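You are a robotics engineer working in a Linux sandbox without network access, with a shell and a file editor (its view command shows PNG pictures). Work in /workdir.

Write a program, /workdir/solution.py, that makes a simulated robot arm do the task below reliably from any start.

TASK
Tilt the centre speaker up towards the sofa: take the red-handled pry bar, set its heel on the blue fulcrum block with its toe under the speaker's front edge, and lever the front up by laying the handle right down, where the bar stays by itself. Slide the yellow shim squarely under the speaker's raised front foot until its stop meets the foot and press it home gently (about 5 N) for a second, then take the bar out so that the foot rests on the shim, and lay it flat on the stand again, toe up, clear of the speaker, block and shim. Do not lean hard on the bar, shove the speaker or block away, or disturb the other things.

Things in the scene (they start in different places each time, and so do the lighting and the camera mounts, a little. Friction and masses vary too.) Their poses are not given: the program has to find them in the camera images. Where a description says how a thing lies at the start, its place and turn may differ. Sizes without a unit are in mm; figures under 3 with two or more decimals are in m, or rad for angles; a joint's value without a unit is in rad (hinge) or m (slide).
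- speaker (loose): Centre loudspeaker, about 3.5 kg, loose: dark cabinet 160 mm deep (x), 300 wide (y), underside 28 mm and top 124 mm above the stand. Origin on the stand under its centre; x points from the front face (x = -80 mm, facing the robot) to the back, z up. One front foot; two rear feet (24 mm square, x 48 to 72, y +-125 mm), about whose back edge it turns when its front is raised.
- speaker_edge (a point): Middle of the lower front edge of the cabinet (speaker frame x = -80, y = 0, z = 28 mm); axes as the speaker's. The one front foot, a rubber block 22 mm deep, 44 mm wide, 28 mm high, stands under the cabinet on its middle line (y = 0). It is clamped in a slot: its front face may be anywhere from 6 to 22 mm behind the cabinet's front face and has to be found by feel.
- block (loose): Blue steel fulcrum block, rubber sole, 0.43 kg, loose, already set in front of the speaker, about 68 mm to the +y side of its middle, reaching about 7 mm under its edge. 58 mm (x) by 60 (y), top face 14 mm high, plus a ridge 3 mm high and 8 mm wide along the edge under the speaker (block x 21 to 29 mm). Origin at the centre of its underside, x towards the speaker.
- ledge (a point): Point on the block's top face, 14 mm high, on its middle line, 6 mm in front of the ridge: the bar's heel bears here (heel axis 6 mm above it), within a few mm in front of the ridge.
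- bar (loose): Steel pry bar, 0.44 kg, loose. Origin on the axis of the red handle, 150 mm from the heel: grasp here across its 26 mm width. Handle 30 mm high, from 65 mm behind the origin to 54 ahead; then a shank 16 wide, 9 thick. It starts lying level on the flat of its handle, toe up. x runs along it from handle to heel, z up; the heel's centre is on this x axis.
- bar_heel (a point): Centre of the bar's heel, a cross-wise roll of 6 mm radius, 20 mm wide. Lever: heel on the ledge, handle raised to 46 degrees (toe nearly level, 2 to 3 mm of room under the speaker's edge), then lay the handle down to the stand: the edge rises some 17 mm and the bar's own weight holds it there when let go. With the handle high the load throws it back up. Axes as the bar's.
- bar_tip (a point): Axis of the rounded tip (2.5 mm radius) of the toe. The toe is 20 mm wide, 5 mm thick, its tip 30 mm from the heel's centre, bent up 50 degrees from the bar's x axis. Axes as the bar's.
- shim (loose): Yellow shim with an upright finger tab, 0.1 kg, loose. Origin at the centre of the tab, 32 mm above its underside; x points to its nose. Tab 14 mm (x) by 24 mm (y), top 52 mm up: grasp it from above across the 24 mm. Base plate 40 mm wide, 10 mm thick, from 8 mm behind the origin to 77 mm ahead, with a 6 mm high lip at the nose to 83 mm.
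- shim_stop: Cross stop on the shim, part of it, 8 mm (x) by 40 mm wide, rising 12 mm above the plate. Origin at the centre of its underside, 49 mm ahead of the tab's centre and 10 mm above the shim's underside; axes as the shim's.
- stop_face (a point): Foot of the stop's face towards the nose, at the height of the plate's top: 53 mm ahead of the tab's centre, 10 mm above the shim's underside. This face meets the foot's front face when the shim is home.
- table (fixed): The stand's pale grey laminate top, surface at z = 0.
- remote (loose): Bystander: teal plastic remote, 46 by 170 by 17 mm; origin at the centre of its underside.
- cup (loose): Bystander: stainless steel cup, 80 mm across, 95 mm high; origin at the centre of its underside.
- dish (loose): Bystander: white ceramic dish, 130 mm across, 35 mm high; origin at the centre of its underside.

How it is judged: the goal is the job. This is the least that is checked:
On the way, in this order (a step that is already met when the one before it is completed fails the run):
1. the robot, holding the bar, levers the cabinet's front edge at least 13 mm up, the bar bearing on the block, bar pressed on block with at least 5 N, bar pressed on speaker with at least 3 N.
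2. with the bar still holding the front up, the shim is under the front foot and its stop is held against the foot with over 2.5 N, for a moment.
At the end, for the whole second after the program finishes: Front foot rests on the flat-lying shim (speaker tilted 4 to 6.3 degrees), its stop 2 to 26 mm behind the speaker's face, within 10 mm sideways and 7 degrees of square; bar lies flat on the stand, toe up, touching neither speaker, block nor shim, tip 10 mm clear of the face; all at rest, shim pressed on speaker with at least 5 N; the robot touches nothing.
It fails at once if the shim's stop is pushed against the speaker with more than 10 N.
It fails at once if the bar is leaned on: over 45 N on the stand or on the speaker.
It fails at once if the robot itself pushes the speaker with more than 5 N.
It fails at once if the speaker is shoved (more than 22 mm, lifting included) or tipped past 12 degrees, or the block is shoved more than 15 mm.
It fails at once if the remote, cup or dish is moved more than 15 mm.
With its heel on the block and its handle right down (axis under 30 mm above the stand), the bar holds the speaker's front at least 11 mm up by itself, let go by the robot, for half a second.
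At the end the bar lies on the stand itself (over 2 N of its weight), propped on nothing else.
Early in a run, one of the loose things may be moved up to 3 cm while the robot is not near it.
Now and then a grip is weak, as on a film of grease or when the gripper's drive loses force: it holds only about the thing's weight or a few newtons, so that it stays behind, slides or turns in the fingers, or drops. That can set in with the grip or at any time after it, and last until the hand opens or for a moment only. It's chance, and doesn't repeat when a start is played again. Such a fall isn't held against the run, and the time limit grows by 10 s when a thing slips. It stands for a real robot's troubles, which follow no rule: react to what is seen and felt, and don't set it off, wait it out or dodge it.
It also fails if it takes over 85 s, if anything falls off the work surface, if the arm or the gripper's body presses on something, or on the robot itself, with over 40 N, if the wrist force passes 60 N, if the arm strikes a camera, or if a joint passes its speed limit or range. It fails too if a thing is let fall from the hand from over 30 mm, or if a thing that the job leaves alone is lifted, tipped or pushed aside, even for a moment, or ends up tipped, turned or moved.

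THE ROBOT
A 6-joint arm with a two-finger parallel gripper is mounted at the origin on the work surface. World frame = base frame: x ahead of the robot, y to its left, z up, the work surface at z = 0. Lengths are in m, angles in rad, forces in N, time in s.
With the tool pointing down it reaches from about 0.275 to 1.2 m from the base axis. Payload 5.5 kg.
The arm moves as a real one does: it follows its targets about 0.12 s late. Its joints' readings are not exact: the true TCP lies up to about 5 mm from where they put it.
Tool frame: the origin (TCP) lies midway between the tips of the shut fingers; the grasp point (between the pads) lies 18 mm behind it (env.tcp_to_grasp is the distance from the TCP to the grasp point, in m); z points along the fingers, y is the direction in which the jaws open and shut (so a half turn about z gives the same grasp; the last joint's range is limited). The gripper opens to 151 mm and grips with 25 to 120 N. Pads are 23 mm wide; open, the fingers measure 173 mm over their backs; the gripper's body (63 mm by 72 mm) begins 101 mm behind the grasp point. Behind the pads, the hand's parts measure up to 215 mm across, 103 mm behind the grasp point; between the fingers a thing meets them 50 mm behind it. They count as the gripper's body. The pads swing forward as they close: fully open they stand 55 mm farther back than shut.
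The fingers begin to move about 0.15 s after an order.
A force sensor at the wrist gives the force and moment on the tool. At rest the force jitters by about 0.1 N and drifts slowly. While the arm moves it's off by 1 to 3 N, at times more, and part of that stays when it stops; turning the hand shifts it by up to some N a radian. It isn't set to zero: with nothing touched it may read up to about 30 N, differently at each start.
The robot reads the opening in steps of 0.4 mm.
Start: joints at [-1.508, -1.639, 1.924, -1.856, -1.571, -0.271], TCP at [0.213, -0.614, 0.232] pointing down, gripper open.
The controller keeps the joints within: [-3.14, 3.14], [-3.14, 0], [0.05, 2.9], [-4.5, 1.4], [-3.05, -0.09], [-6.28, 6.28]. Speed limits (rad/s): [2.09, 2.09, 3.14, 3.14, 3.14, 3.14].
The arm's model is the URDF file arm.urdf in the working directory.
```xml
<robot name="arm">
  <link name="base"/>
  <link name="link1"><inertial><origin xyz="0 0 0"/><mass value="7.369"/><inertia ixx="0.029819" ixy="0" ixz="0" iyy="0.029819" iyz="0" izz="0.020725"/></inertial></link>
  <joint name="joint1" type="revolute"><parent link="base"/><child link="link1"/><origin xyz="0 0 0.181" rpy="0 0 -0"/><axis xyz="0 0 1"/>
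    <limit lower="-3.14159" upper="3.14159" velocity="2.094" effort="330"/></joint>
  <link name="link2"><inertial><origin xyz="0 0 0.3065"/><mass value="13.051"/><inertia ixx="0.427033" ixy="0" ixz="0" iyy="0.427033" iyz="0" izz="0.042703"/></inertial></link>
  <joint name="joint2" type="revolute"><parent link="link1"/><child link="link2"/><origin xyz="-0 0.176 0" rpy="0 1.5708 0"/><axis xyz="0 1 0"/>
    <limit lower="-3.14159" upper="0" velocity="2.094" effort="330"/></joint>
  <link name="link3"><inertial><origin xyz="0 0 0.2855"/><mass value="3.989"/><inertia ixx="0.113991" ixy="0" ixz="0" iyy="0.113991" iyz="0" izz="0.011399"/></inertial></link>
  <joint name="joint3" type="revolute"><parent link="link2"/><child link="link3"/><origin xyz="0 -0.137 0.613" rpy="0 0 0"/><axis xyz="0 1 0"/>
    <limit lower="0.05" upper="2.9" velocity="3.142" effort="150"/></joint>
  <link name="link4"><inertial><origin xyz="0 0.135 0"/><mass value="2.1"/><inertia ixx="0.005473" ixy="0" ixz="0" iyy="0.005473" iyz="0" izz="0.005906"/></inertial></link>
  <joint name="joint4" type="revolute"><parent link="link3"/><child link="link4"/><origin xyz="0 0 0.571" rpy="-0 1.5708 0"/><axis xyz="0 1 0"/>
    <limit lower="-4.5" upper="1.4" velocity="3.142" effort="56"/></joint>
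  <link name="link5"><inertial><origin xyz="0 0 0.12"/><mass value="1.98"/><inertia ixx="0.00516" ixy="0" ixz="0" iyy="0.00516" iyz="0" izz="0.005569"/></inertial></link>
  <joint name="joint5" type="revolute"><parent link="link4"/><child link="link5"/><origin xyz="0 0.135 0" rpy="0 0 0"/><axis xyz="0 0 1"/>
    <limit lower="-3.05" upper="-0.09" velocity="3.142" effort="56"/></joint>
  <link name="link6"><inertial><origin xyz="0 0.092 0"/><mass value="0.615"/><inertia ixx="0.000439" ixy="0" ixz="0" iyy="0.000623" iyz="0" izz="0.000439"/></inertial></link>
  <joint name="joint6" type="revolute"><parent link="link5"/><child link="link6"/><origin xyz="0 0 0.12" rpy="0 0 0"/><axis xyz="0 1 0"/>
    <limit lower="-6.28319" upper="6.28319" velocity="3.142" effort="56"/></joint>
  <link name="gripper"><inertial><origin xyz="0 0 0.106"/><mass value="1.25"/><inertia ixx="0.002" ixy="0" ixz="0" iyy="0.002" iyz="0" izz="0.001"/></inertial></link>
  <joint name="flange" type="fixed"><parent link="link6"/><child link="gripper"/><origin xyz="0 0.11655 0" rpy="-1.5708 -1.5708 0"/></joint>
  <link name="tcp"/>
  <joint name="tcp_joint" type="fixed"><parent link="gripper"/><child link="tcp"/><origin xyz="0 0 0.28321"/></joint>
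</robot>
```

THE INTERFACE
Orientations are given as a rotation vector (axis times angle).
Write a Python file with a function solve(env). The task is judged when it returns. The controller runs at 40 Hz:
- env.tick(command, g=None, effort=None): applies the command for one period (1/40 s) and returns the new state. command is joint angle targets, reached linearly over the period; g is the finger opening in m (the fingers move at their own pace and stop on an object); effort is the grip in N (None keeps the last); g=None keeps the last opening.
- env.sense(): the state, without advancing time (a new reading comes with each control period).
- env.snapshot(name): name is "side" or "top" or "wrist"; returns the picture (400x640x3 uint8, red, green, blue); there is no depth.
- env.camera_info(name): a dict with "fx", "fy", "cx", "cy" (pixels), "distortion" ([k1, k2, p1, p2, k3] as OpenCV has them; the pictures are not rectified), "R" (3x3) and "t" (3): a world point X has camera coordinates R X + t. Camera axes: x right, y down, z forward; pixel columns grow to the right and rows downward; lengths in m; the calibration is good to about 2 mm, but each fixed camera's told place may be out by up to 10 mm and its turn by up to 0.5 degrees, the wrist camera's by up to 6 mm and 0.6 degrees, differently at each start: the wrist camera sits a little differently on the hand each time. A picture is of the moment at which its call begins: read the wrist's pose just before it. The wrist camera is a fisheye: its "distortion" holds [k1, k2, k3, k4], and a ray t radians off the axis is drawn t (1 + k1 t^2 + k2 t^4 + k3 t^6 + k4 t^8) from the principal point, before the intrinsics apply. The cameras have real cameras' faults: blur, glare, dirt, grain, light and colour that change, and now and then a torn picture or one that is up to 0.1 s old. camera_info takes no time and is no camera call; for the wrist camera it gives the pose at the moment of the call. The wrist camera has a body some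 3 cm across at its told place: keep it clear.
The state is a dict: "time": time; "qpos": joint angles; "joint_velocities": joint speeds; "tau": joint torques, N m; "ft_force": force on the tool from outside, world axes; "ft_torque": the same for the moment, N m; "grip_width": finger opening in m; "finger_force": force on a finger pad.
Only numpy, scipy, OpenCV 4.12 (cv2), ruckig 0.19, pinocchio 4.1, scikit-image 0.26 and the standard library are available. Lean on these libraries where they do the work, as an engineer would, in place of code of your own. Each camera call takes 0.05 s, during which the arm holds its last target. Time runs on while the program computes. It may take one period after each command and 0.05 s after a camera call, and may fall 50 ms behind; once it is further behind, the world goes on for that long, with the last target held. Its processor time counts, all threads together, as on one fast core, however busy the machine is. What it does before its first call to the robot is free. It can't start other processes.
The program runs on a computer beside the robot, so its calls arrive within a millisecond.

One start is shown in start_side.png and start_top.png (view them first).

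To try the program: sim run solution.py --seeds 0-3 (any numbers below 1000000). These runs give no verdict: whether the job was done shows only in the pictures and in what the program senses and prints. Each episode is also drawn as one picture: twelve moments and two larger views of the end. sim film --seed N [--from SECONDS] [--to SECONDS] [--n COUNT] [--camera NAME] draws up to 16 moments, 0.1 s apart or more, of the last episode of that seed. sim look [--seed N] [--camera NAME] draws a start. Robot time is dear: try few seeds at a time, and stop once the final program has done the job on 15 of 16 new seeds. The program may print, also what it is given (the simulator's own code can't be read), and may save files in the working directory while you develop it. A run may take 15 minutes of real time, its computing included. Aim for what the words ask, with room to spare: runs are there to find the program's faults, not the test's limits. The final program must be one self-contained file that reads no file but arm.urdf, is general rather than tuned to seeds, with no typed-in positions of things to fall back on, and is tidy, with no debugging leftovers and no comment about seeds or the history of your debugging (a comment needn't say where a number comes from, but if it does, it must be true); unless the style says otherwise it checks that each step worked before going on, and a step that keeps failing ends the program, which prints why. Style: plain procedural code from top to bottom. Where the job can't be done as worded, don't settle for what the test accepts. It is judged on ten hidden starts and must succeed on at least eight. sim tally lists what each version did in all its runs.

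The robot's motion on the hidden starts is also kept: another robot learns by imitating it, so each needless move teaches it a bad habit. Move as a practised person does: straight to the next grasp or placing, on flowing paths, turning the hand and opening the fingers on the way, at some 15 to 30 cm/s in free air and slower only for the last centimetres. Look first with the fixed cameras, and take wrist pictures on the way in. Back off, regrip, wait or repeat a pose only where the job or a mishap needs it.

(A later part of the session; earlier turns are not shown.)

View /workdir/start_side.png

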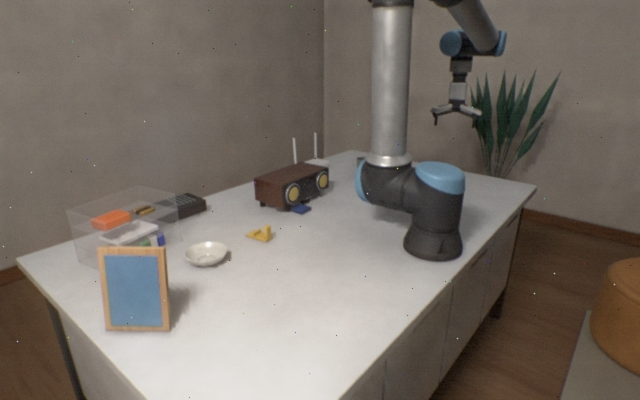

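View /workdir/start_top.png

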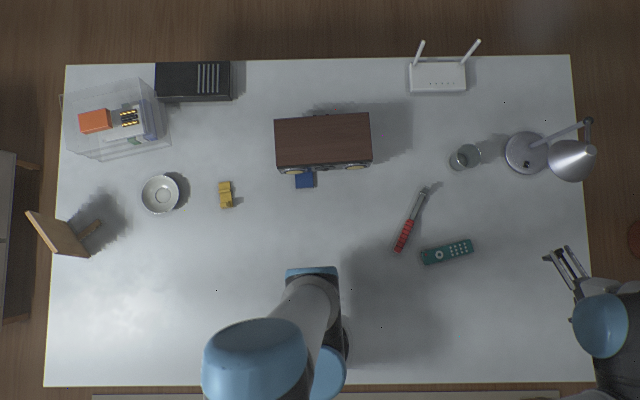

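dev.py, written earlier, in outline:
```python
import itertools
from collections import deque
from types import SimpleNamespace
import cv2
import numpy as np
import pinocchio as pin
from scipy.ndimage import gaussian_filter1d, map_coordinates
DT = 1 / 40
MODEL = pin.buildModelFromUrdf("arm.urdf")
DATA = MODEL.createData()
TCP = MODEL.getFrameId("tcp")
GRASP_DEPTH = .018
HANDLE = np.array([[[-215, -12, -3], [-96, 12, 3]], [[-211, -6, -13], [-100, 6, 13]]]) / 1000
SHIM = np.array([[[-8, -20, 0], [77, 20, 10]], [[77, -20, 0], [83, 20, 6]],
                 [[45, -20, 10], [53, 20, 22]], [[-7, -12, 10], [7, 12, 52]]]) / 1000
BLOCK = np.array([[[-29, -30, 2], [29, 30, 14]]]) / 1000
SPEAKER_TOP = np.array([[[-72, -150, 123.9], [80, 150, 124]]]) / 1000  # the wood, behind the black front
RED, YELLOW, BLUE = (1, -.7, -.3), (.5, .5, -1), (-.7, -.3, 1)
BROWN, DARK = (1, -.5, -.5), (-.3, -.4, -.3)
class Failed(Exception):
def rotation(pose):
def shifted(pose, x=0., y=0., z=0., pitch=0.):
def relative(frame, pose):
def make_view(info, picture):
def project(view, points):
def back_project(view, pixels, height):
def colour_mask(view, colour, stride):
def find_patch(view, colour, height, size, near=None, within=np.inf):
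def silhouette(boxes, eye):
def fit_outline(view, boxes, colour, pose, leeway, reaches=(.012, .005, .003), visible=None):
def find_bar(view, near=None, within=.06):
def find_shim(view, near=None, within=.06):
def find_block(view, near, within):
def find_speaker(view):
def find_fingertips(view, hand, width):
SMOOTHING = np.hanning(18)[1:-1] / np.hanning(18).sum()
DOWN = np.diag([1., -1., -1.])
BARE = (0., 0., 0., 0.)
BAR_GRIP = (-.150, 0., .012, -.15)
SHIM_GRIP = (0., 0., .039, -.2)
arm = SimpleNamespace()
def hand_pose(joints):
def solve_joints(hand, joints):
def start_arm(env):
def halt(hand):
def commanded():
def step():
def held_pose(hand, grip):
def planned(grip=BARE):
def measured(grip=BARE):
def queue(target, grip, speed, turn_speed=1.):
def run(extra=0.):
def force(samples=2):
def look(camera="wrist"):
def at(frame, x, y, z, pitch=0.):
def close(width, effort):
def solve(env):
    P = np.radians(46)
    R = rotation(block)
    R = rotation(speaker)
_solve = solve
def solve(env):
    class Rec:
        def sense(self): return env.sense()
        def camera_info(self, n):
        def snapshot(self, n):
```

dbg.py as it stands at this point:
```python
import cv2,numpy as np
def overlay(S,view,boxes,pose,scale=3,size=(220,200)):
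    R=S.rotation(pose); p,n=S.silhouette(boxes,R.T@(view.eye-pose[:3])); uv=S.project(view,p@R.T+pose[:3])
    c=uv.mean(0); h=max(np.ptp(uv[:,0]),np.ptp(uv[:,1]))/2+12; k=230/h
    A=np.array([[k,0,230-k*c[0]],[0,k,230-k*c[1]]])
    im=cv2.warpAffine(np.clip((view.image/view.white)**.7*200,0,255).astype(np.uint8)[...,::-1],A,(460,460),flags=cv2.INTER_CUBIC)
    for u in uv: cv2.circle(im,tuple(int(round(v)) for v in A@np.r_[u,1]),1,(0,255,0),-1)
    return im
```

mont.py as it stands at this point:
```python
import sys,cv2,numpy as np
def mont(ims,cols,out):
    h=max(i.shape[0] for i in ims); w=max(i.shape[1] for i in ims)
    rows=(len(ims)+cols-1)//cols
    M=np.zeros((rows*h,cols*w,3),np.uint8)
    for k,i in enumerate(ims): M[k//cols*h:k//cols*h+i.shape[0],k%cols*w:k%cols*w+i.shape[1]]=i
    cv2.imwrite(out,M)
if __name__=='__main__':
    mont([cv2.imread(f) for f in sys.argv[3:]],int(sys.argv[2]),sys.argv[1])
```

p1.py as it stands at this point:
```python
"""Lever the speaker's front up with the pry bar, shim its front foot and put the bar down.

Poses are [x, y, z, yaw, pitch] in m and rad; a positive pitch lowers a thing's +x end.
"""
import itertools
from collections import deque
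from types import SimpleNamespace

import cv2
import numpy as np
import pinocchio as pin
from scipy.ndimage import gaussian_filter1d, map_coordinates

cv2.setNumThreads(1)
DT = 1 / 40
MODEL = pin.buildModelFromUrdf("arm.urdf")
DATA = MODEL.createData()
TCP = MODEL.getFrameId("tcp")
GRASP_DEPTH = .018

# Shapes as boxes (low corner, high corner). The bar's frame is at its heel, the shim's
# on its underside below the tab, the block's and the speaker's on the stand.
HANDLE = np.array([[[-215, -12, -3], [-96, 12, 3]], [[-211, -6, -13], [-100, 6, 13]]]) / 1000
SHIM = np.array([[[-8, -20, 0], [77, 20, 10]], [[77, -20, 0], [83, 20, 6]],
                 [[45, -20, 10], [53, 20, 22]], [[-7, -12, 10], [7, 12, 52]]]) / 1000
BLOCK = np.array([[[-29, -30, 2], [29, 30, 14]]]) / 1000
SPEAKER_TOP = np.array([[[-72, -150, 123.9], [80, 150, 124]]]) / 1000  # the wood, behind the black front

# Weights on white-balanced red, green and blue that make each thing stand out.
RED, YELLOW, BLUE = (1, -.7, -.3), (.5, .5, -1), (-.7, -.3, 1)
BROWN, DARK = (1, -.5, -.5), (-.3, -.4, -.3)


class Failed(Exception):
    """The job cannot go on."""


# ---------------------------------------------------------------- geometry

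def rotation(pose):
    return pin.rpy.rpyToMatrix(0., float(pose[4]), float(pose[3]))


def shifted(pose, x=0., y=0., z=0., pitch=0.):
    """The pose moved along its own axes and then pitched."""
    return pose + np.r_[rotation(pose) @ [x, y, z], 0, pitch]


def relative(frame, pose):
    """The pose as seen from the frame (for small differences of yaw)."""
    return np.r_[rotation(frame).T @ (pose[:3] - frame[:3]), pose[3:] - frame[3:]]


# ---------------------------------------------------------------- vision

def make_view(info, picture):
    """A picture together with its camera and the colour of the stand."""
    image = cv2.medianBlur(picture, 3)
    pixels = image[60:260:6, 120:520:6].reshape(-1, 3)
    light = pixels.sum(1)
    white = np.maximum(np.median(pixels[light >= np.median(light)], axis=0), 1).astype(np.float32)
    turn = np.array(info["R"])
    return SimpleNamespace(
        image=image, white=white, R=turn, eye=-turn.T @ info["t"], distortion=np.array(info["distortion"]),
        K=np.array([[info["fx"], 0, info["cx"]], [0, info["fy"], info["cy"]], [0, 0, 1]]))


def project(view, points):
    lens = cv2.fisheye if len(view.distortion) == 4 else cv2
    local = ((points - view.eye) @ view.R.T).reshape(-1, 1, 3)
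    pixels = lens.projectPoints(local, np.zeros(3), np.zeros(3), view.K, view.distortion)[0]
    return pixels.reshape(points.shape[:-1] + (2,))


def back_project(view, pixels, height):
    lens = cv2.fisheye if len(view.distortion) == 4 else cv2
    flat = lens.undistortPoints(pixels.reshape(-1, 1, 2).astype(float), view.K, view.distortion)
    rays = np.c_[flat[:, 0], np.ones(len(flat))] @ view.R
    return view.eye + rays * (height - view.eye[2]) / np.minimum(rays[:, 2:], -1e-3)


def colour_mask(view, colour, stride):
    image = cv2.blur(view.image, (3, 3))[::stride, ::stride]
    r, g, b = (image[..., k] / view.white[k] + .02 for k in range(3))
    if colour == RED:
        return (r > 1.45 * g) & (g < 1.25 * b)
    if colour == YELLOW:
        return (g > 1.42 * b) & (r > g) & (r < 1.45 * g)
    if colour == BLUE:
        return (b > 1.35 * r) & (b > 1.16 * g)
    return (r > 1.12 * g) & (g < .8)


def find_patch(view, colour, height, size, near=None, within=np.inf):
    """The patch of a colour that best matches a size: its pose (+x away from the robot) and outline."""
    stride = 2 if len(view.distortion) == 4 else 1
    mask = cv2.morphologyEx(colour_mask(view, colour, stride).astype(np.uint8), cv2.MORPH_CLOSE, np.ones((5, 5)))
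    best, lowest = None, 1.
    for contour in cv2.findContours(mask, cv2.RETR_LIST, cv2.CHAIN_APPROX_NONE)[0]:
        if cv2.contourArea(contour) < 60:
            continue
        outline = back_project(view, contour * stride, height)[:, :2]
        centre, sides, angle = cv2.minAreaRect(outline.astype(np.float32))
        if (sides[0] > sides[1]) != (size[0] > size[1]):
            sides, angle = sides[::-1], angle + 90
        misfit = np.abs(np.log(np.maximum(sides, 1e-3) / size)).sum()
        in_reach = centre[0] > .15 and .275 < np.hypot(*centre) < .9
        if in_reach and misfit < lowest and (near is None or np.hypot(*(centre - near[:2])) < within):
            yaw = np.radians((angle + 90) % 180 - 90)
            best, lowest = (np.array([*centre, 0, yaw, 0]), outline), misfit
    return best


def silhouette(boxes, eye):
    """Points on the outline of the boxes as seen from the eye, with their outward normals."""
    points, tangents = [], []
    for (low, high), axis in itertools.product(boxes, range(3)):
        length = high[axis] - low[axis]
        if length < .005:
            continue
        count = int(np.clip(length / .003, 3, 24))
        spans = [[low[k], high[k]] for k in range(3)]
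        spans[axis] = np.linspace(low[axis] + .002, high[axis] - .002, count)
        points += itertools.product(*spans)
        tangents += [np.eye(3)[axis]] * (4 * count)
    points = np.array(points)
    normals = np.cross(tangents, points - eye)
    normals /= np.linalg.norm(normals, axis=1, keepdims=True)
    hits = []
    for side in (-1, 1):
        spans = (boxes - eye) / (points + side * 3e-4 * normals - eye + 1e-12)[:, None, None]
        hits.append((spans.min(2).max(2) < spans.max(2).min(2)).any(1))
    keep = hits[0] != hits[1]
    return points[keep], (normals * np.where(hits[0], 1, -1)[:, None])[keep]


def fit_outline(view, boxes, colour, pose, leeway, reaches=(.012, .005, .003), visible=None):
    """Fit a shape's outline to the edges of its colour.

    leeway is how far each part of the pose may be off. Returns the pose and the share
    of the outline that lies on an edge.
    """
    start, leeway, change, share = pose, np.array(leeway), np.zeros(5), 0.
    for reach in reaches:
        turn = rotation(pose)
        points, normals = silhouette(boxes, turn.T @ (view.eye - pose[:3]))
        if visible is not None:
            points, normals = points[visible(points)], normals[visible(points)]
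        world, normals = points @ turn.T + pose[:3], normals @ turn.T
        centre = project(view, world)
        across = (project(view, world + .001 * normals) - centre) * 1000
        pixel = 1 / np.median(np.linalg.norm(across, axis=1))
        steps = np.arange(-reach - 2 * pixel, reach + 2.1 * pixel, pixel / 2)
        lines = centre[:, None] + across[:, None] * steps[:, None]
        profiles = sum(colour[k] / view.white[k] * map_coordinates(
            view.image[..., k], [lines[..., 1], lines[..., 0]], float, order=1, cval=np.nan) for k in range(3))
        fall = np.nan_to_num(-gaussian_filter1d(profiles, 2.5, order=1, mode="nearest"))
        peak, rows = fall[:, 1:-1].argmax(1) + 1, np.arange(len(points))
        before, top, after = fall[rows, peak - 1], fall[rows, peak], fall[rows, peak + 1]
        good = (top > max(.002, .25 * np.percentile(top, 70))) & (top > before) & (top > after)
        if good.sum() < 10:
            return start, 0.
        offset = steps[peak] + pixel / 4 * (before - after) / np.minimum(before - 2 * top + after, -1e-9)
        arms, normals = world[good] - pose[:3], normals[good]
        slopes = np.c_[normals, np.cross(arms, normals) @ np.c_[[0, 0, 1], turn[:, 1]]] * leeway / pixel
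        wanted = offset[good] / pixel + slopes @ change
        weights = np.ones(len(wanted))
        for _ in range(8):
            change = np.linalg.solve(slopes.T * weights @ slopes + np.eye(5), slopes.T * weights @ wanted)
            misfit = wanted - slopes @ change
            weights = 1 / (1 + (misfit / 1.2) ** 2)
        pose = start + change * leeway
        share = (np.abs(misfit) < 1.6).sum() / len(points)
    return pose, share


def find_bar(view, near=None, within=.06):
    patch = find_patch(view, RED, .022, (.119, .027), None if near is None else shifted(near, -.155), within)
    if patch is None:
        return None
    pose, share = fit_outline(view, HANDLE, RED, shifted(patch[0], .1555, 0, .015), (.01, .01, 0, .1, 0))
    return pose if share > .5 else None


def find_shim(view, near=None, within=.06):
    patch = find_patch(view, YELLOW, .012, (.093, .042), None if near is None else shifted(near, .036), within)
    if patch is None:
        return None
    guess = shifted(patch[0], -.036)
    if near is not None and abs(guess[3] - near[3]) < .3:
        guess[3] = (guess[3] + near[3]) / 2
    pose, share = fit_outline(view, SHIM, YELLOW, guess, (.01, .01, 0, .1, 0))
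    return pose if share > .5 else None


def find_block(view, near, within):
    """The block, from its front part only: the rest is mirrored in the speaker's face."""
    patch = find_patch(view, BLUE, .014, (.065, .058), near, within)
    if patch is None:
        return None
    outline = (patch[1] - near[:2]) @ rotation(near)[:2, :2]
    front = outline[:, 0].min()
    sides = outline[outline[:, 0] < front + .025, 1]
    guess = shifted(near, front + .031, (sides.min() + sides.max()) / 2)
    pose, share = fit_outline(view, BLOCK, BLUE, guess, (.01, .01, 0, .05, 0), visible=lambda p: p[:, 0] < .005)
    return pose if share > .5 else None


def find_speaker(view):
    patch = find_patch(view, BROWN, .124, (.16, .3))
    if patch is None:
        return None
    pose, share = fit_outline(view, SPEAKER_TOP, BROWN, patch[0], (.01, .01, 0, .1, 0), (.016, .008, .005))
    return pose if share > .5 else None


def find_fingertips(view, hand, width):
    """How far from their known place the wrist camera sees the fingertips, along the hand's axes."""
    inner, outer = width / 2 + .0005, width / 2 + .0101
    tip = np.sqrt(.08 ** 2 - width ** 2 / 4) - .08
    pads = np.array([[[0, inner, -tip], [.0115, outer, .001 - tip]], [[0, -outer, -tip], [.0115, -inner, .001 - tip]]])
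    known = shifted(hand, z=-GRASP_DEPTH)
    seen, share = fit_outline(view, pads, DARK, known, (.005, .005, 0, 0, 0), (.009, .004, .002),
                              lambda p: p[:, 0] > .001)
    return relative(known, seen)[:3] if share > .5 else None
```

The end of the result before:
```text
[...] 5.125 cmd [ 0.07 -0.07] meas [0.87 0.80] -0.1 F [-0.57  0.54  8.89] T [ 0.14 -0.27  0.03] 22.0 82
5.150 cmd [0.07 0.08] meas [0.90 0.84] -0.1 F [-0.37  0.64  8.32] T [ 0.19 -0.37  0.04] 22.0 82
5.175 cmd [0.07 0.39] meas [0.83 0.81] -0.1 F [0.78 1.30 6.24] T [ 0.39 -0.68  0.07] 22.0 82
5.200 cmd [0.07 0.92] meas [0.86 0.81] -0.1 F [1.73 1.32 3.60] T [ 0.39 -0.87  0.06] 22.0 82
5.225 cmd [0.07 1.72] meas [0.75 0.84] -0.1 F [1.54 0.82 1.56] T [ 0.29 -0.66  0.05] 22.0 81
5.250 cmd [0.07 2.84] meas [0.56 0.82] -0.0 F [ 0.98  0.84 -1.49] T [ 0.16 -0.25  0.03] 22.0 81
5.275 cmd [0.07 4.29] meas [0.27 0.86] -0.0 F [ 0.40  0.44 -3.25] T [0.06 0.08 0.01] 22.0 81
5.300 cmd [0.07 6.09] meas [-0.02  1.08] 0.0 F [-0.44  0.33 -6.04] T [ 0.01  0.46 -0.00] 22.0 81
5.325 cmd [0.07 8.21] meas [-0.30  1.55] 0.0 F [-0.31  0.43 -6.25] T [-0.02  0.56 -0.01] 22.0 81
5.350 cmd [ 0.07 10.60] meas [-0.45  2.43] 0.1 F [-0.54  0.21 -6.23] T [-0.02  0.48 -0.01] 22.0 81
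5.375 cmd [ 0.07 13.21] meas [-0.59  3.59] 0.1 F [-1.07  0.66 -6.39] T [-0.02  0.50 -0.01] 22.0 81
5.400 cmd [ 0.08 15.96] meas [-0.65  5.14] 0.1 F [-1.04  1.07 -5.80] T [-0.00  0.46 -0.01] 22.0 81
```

```bash
cd /workdir; python3 - <<'E'
s=open('p1.py').read()
def rep(a,b):
    global s
    assert s.count(a)==1,a
    s=s.replace(a,b)
rep("slopes = np.c_[normals, np.cross","slopes = np.c_[normals @ rotation(start), np.cross")
rep("        pose = start + change * leeway\n","        pose = shifted(start, *(change * leeway)[:3]) + np.r_[0, 0, 0, (change * leeway)[3:]]\n")
rep("leeway is how far each part of the pose may be off.","leeway is how far the pose may be off along its own axes and in yaw and pitch.\n   ")
s=s.replace("\n    Returns the pose and the share\n    of the outline","\n    Returns the pose and the share of the outline")
open('p1.py','w').write(s)
E
cat p1.py p2.py rec.py > dev.py; cat > t6.py <<'E'
import dev as S,pickle,numpy as np
from dbg import overlay; from mont import mont
np.set_printoptions(precision=4,suppress=True)
log,pics,ce=pickle.load(open('d/r_5849.pkl','rb')); ims=[]
for n,c,s,im in pics[1:]:
    if s['finger_force']<1: continue
    v=S.make_view(c,im); h=S.hand_pose(s['qpos']); v.eye-=S.rotation(h)@ce
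    if s['finger_force']>70: G,B,col,vis=S.BAR_GRIP,S.HANDLE,S.RED,lambda p:(p[:,0]>.016)|(p[:,0]<-.058)
    else: G,B,col,vis=S.SHIM_GRIP,S.SHIM,S.YELLOW,lambda p:p[:,0]>.016
    g=S.shifted(h,pitch=-G[3]); p,sh=S.fit_outline(v,B-G[:3],col,g,(.005,.002,.0003,.02,.05),(.008,.004),vis); print(s['time'],S.relative(g,p),sh); ims.append(overlay(S,v,B-G[:3],p))
mont(ims,4,'m.png')
E
python3 t6.py
```

View /workdir/m.png

```text
5.025 [-0.      0.0002 -0.0001  0.0202 -0.0421] 0.7241379310344828
6.125 [ 0.0002 -0.     -0.0001  0.0201 -0.0418] 0.7413793103448276
7.95 [-0.0021 -0.     -0.      0.0196 -0.0486] 0.8103448275862069
12.275 [ 0.0001  0.0001 -0.0001  0.021  -0.0366] 0.7543859649122807
16.425 [-0.0011 -0.0001 -0.      0.0028 -0.0431] 0.9761904761904762
18.3 [-0.0021 -0.0002 -0.      0.0095 -0.0746] 1.0
35.125 [-0.0017  0.0003  0.     -0.0091 -0.0359] 0.44047619047619047
38.675 [-0.      0.     -0.0001  0.0208 -0.0491] 0.7192982456140351
```

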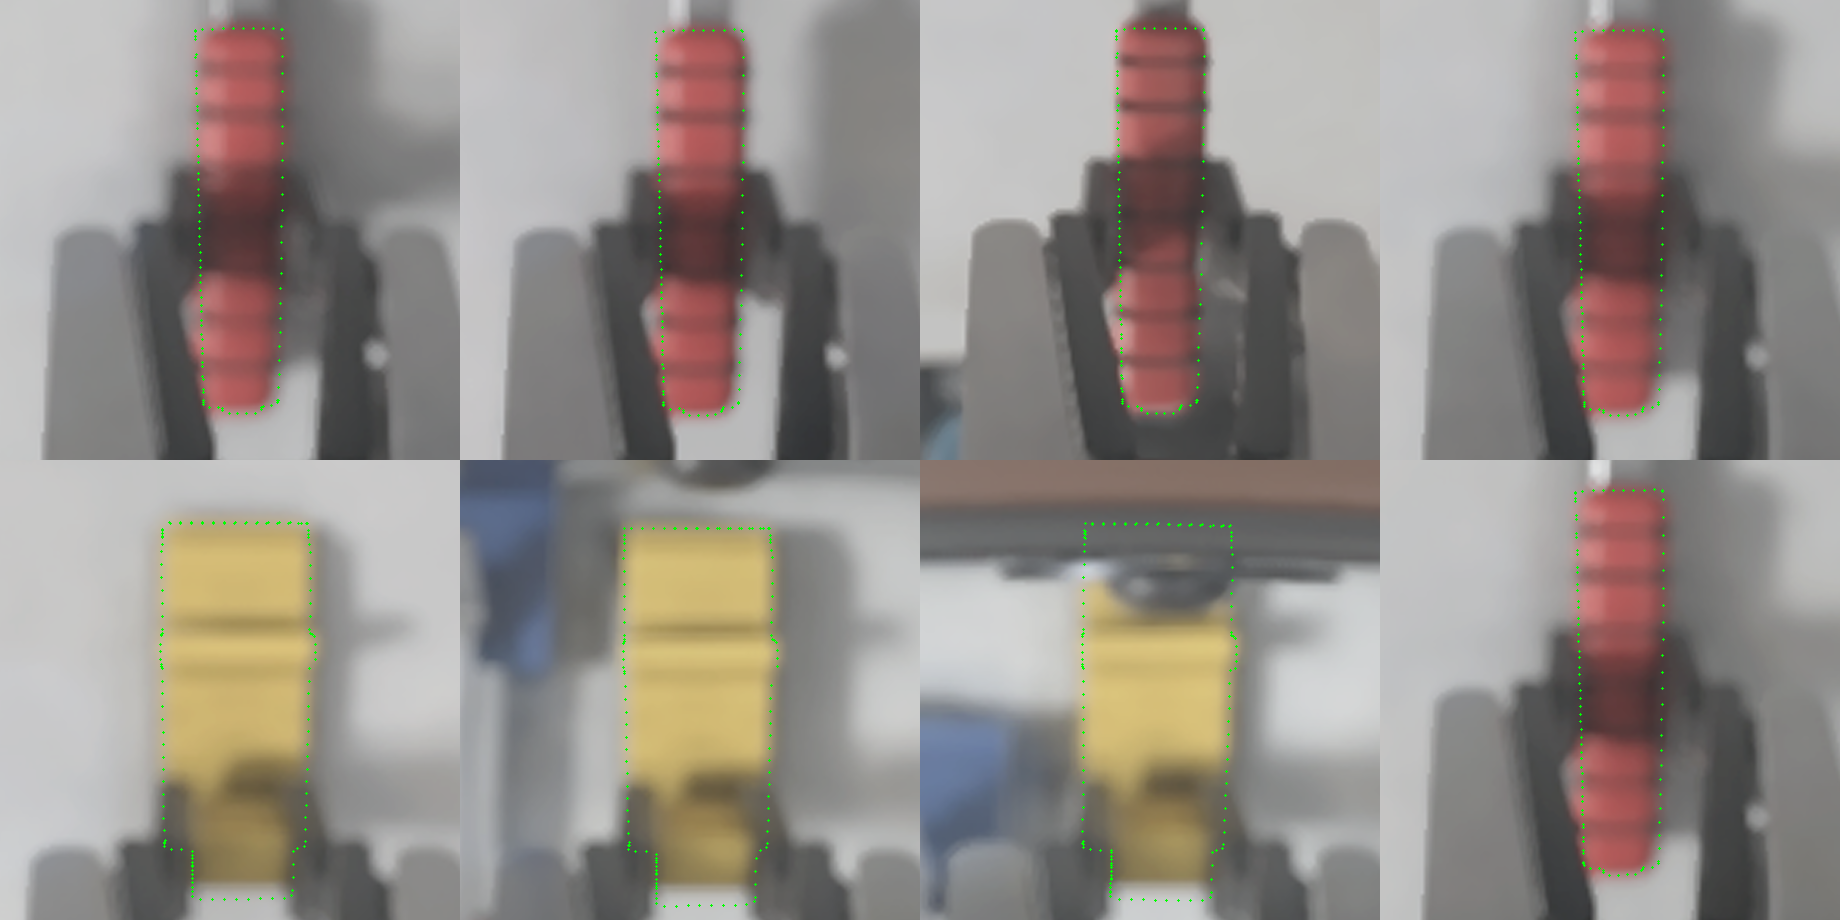

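```bash
cd /workdir; python3 - <<'E'
s=open('p1.py').read()
def rep(a,b):
    global s
    assert s.count(a)==1,a
    s=s.replace(a,b)
rep('''class Failed(Exception):
    """The job cannot go on."""
''','''class Mishap(Exception):
    """A step went wrong and may be tried again."""


class Failed(Exception):
    """The job cannot go on."""
''')
rep('''def fit_outline(''','''def sample(view, pixels):
    """White-balanced colours at the pixels; NaN outside the picture."""
    where = [pixels[..., 1], pixels[..., 0]]
    return np.stack([map_coordinates(view.image[..., k], where, float, order=1, cval=np.nan)
                     for k in range(3)], axis=-1) / view.white


def fit_outline(''')
rep('''        lines = centre[:, None] + across[:, None] * steps[:, None]
        profiles = sum(colour[k] / view.white[k] * map_coordinates(
            view.image[..., k], [lines[..., 1], lines[..., 0]], float, order=1, cval=np.nan) for k in range(3))
''','''        profiles = sample(view, centre[:, None] + across[:, None] * steps[:, None]) @ colour
''')
a=s.index("def find_bar("); b=s.index("def find_block(")
s=s[:a]+'''def find_bar(view, near=None, within=.06):
    """The bar, lying level."""
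    patch = find_patch(view, RED, .022, (.119, .027), None if near is None else shifted(near, -.155), within)
    if patch is None:
        return None
    pose, share = fit_outline(view, HANDLE, RED, shifted(patch[0], .1555, 0, .015), (.01, .01, 0, .1, 0))
    return pose if share > .65 else None


def find_bar_on_ledge(view, heel):
    """The bar with its heel near the given place and its handle at any height."""
    best, highest = None, .65
    for pitch in np.arange(-.025, .85, .12):
        pose, share = fit_outline(view, HANDLE, RED, np.r_[heel[:4], pitch], (.002, .002, 0, .05, .01), (.012, .004))
        if share > highest and np.linalg.norm(pose[:3] - heel[:3]) < .008:
            best, highest = pose, share
        if highest > .85:
            break
    return best


def find_shim(view, near=None, within=.06, nose_hidden=False):
    patch = find_patch(view, YELLOW, .012, (.093, .042), None if near is None else shifted(near, .036), within)
    if nose_hidden:
        guess = near
    elif patch is None:
        return None
    else:
        guess = shifted(patch[0], -.036)
    pose, share = fit_outline(view, SHIM, YELLOW, guess, (.01, .01, 0, .1, 0), (.02 if nose_hidden else .012, .005, .003),
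                              lambda p: p[:, 0] < (.035 if nose_hidden else 1))
    return pose if share > .6 else None


'''+s[b:]
rep("    patch = find_patch(view, YELLOW, .012, (.093, .042), None if near is None else shifted(near, .036), within)\n    if nose_hidden:\n        guess = near\n    elif patch is None:\n        return None\n    else:\n        guess = shifted(patch[0], -.036)\n    pose, share = fit_outline(view, SHIM, YELLOW, guess, (.01, .01, 0, .1, 0), (.02 if nose_hidden else .012, .005, .003),\n                              lambda p: p[:, 0] < (.035 if nose_hidden else 1))\n    return pose if share > .6 else None\n",
'''    patch = find_patch(view, YELLOW, .012, (.093, .042), None if near is None else shifted(near, .036), within)
    if patch is None:
        return None
    pose, share = fit_outline(view, SHIM, YELLOW, shifted(patch[0], -.036), (.01, .01, 0, .1, 0))
    return pose if share > .6 else None


def find_shim_tail(view, near):
    """The shim from its back part only, for when its nose is under the speaker."""
    pose, share = fit_outline(view, SHIM, YELLOW, near, (.01, .005, 0, .05, 0), (.025, .008, .003),
                              lambda p: p[:, 0] < .035)
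    return pose if share > .6 else None
''')
rep("within=.06, nose_hidden=False","within=.06")
s+='''

def find_raised_speaker(view, speaker, tilt):
    """The speaker from the front of its top. Returns its pose as if it stood level, and how
    much higher its top looks than it would at the given tilt."""
    guess = shifted(shifted(speaker, .072, pitch=tilt), -.072)
    pose, share = fit_outline(view, SPEAKER_TOP, BROWN, guess, (.01, .01, .005, .05, 0), (.025, .012, .005, .003),
                              lambda p: p[:, 0] < -.03)
    if share < .5:
        return None
    pivot = shifted(pose, .072)
    return shifted(np.r_[pivot[:2], 0, pivot[3], 0], -.072), pivot[2]


def find_ends(view, pose, thing):
    """Where the thing's colour begins and ends along its middle line, if it were at this pose."""
    along = np.arange(thing.ends[0] - .02, thing.ends[1] + .02, .0005)
    points = np.array([[[x, y, thing.line_height] for x in along] for y in (-.003, 0, .003)])
    colours = sample(view, project(view, points @ rotation(pose).T + pose[:3])).mean(0)
    purity = gaussian_filter1d(np.nan_to_num(colours @ thing.colour / (colours.sum(1) + .1)), 2)
    inside = np.flatnonzero(purity > max(.06, .55 * np.percentile(purity, 70)))
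    return along[inside[[0, -1]]] if len(inside) else np.full(2, np.inf)
'''
rep('''

class Mishap''','''
# How each thing is held: grip is the grasp point in its frame and the hand's tilt, clearance
# how far above that the fingertips clear it, ends the reach of its colour along x.
BARE = (0., 0., 0., 0.)
BAR = SimpleNamespace(name="bar", grip=(-.150, 0., .012, -.15), effort=65, width=.026, clearance=.033,
                      colour=RED, ends=(-.215, -.096), line_height=0.)
WEDGE = SimpleNamespace(name="shim", grip=(0., 0., .039, -.2), effort=50, width=.024, clearance=.046,
                        colour=YELLOW, ends=(-.018, .083), line_height=.006)


class Mishap''')
s=s.replace("SHIM = np.array([[[-8","SHIM_BODY = np.array([[[-8").replace("                 [[45, -20","                      [[45, -20").replace("view, SHIM, YELLOW","view, SHIM_BODY, YELLOW").replace("WEDGE = Simple","SHIM = Simple").replace("                        colour=YELLOW, ends","                       colour=YELLOW, ends")
open('p1.py','w').write(s)
E
cat p1.py p2.py rec.py > dev.py; cat > t6.py <<'E'
import dev as S,pickle,numpy as np,sys,time
np.set_printoptions(precision=1,suppress=True)
for f in sys.argv[1:]:
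  log,pics,ce=pickle.load(open(f'd/r_{f}.pkl','rb')); print(f)
  for n,c,s,im in pics[1:]:
    if s['finger_force']<1: continue
    v=S.make_view(c,im); h=S.hand_pose(s['qpos']); v.eye-=S.rotation(h)@ce
    th=S.BAR if s['finger_force']>58 else S.SHIM; t=time.time()
    print(s['time'],th.name,(S.find_ends(v,S.held_pose(h,th.grip),th)-th.ends)*1e3,'%.0fms'%(1e3*(time.time()-t)))
E
python3 t6.py 5849
```

```text
5849
5.025 bar [-0.5  1. ] 5ms
6.125 bar [-1.   1.5] 4ms
7.95 bar [-3.   0.5] 2ms
12.275 bar [-1.  1.] 3ms
16.425 shim [-0.5  0. ] 4ms
18.3 shim [-0.5  0.5] 2ms
35.125 shim [ -0.5 -26. ] 2ms
38.675 bar [-0.5  1. ] 4ms
```

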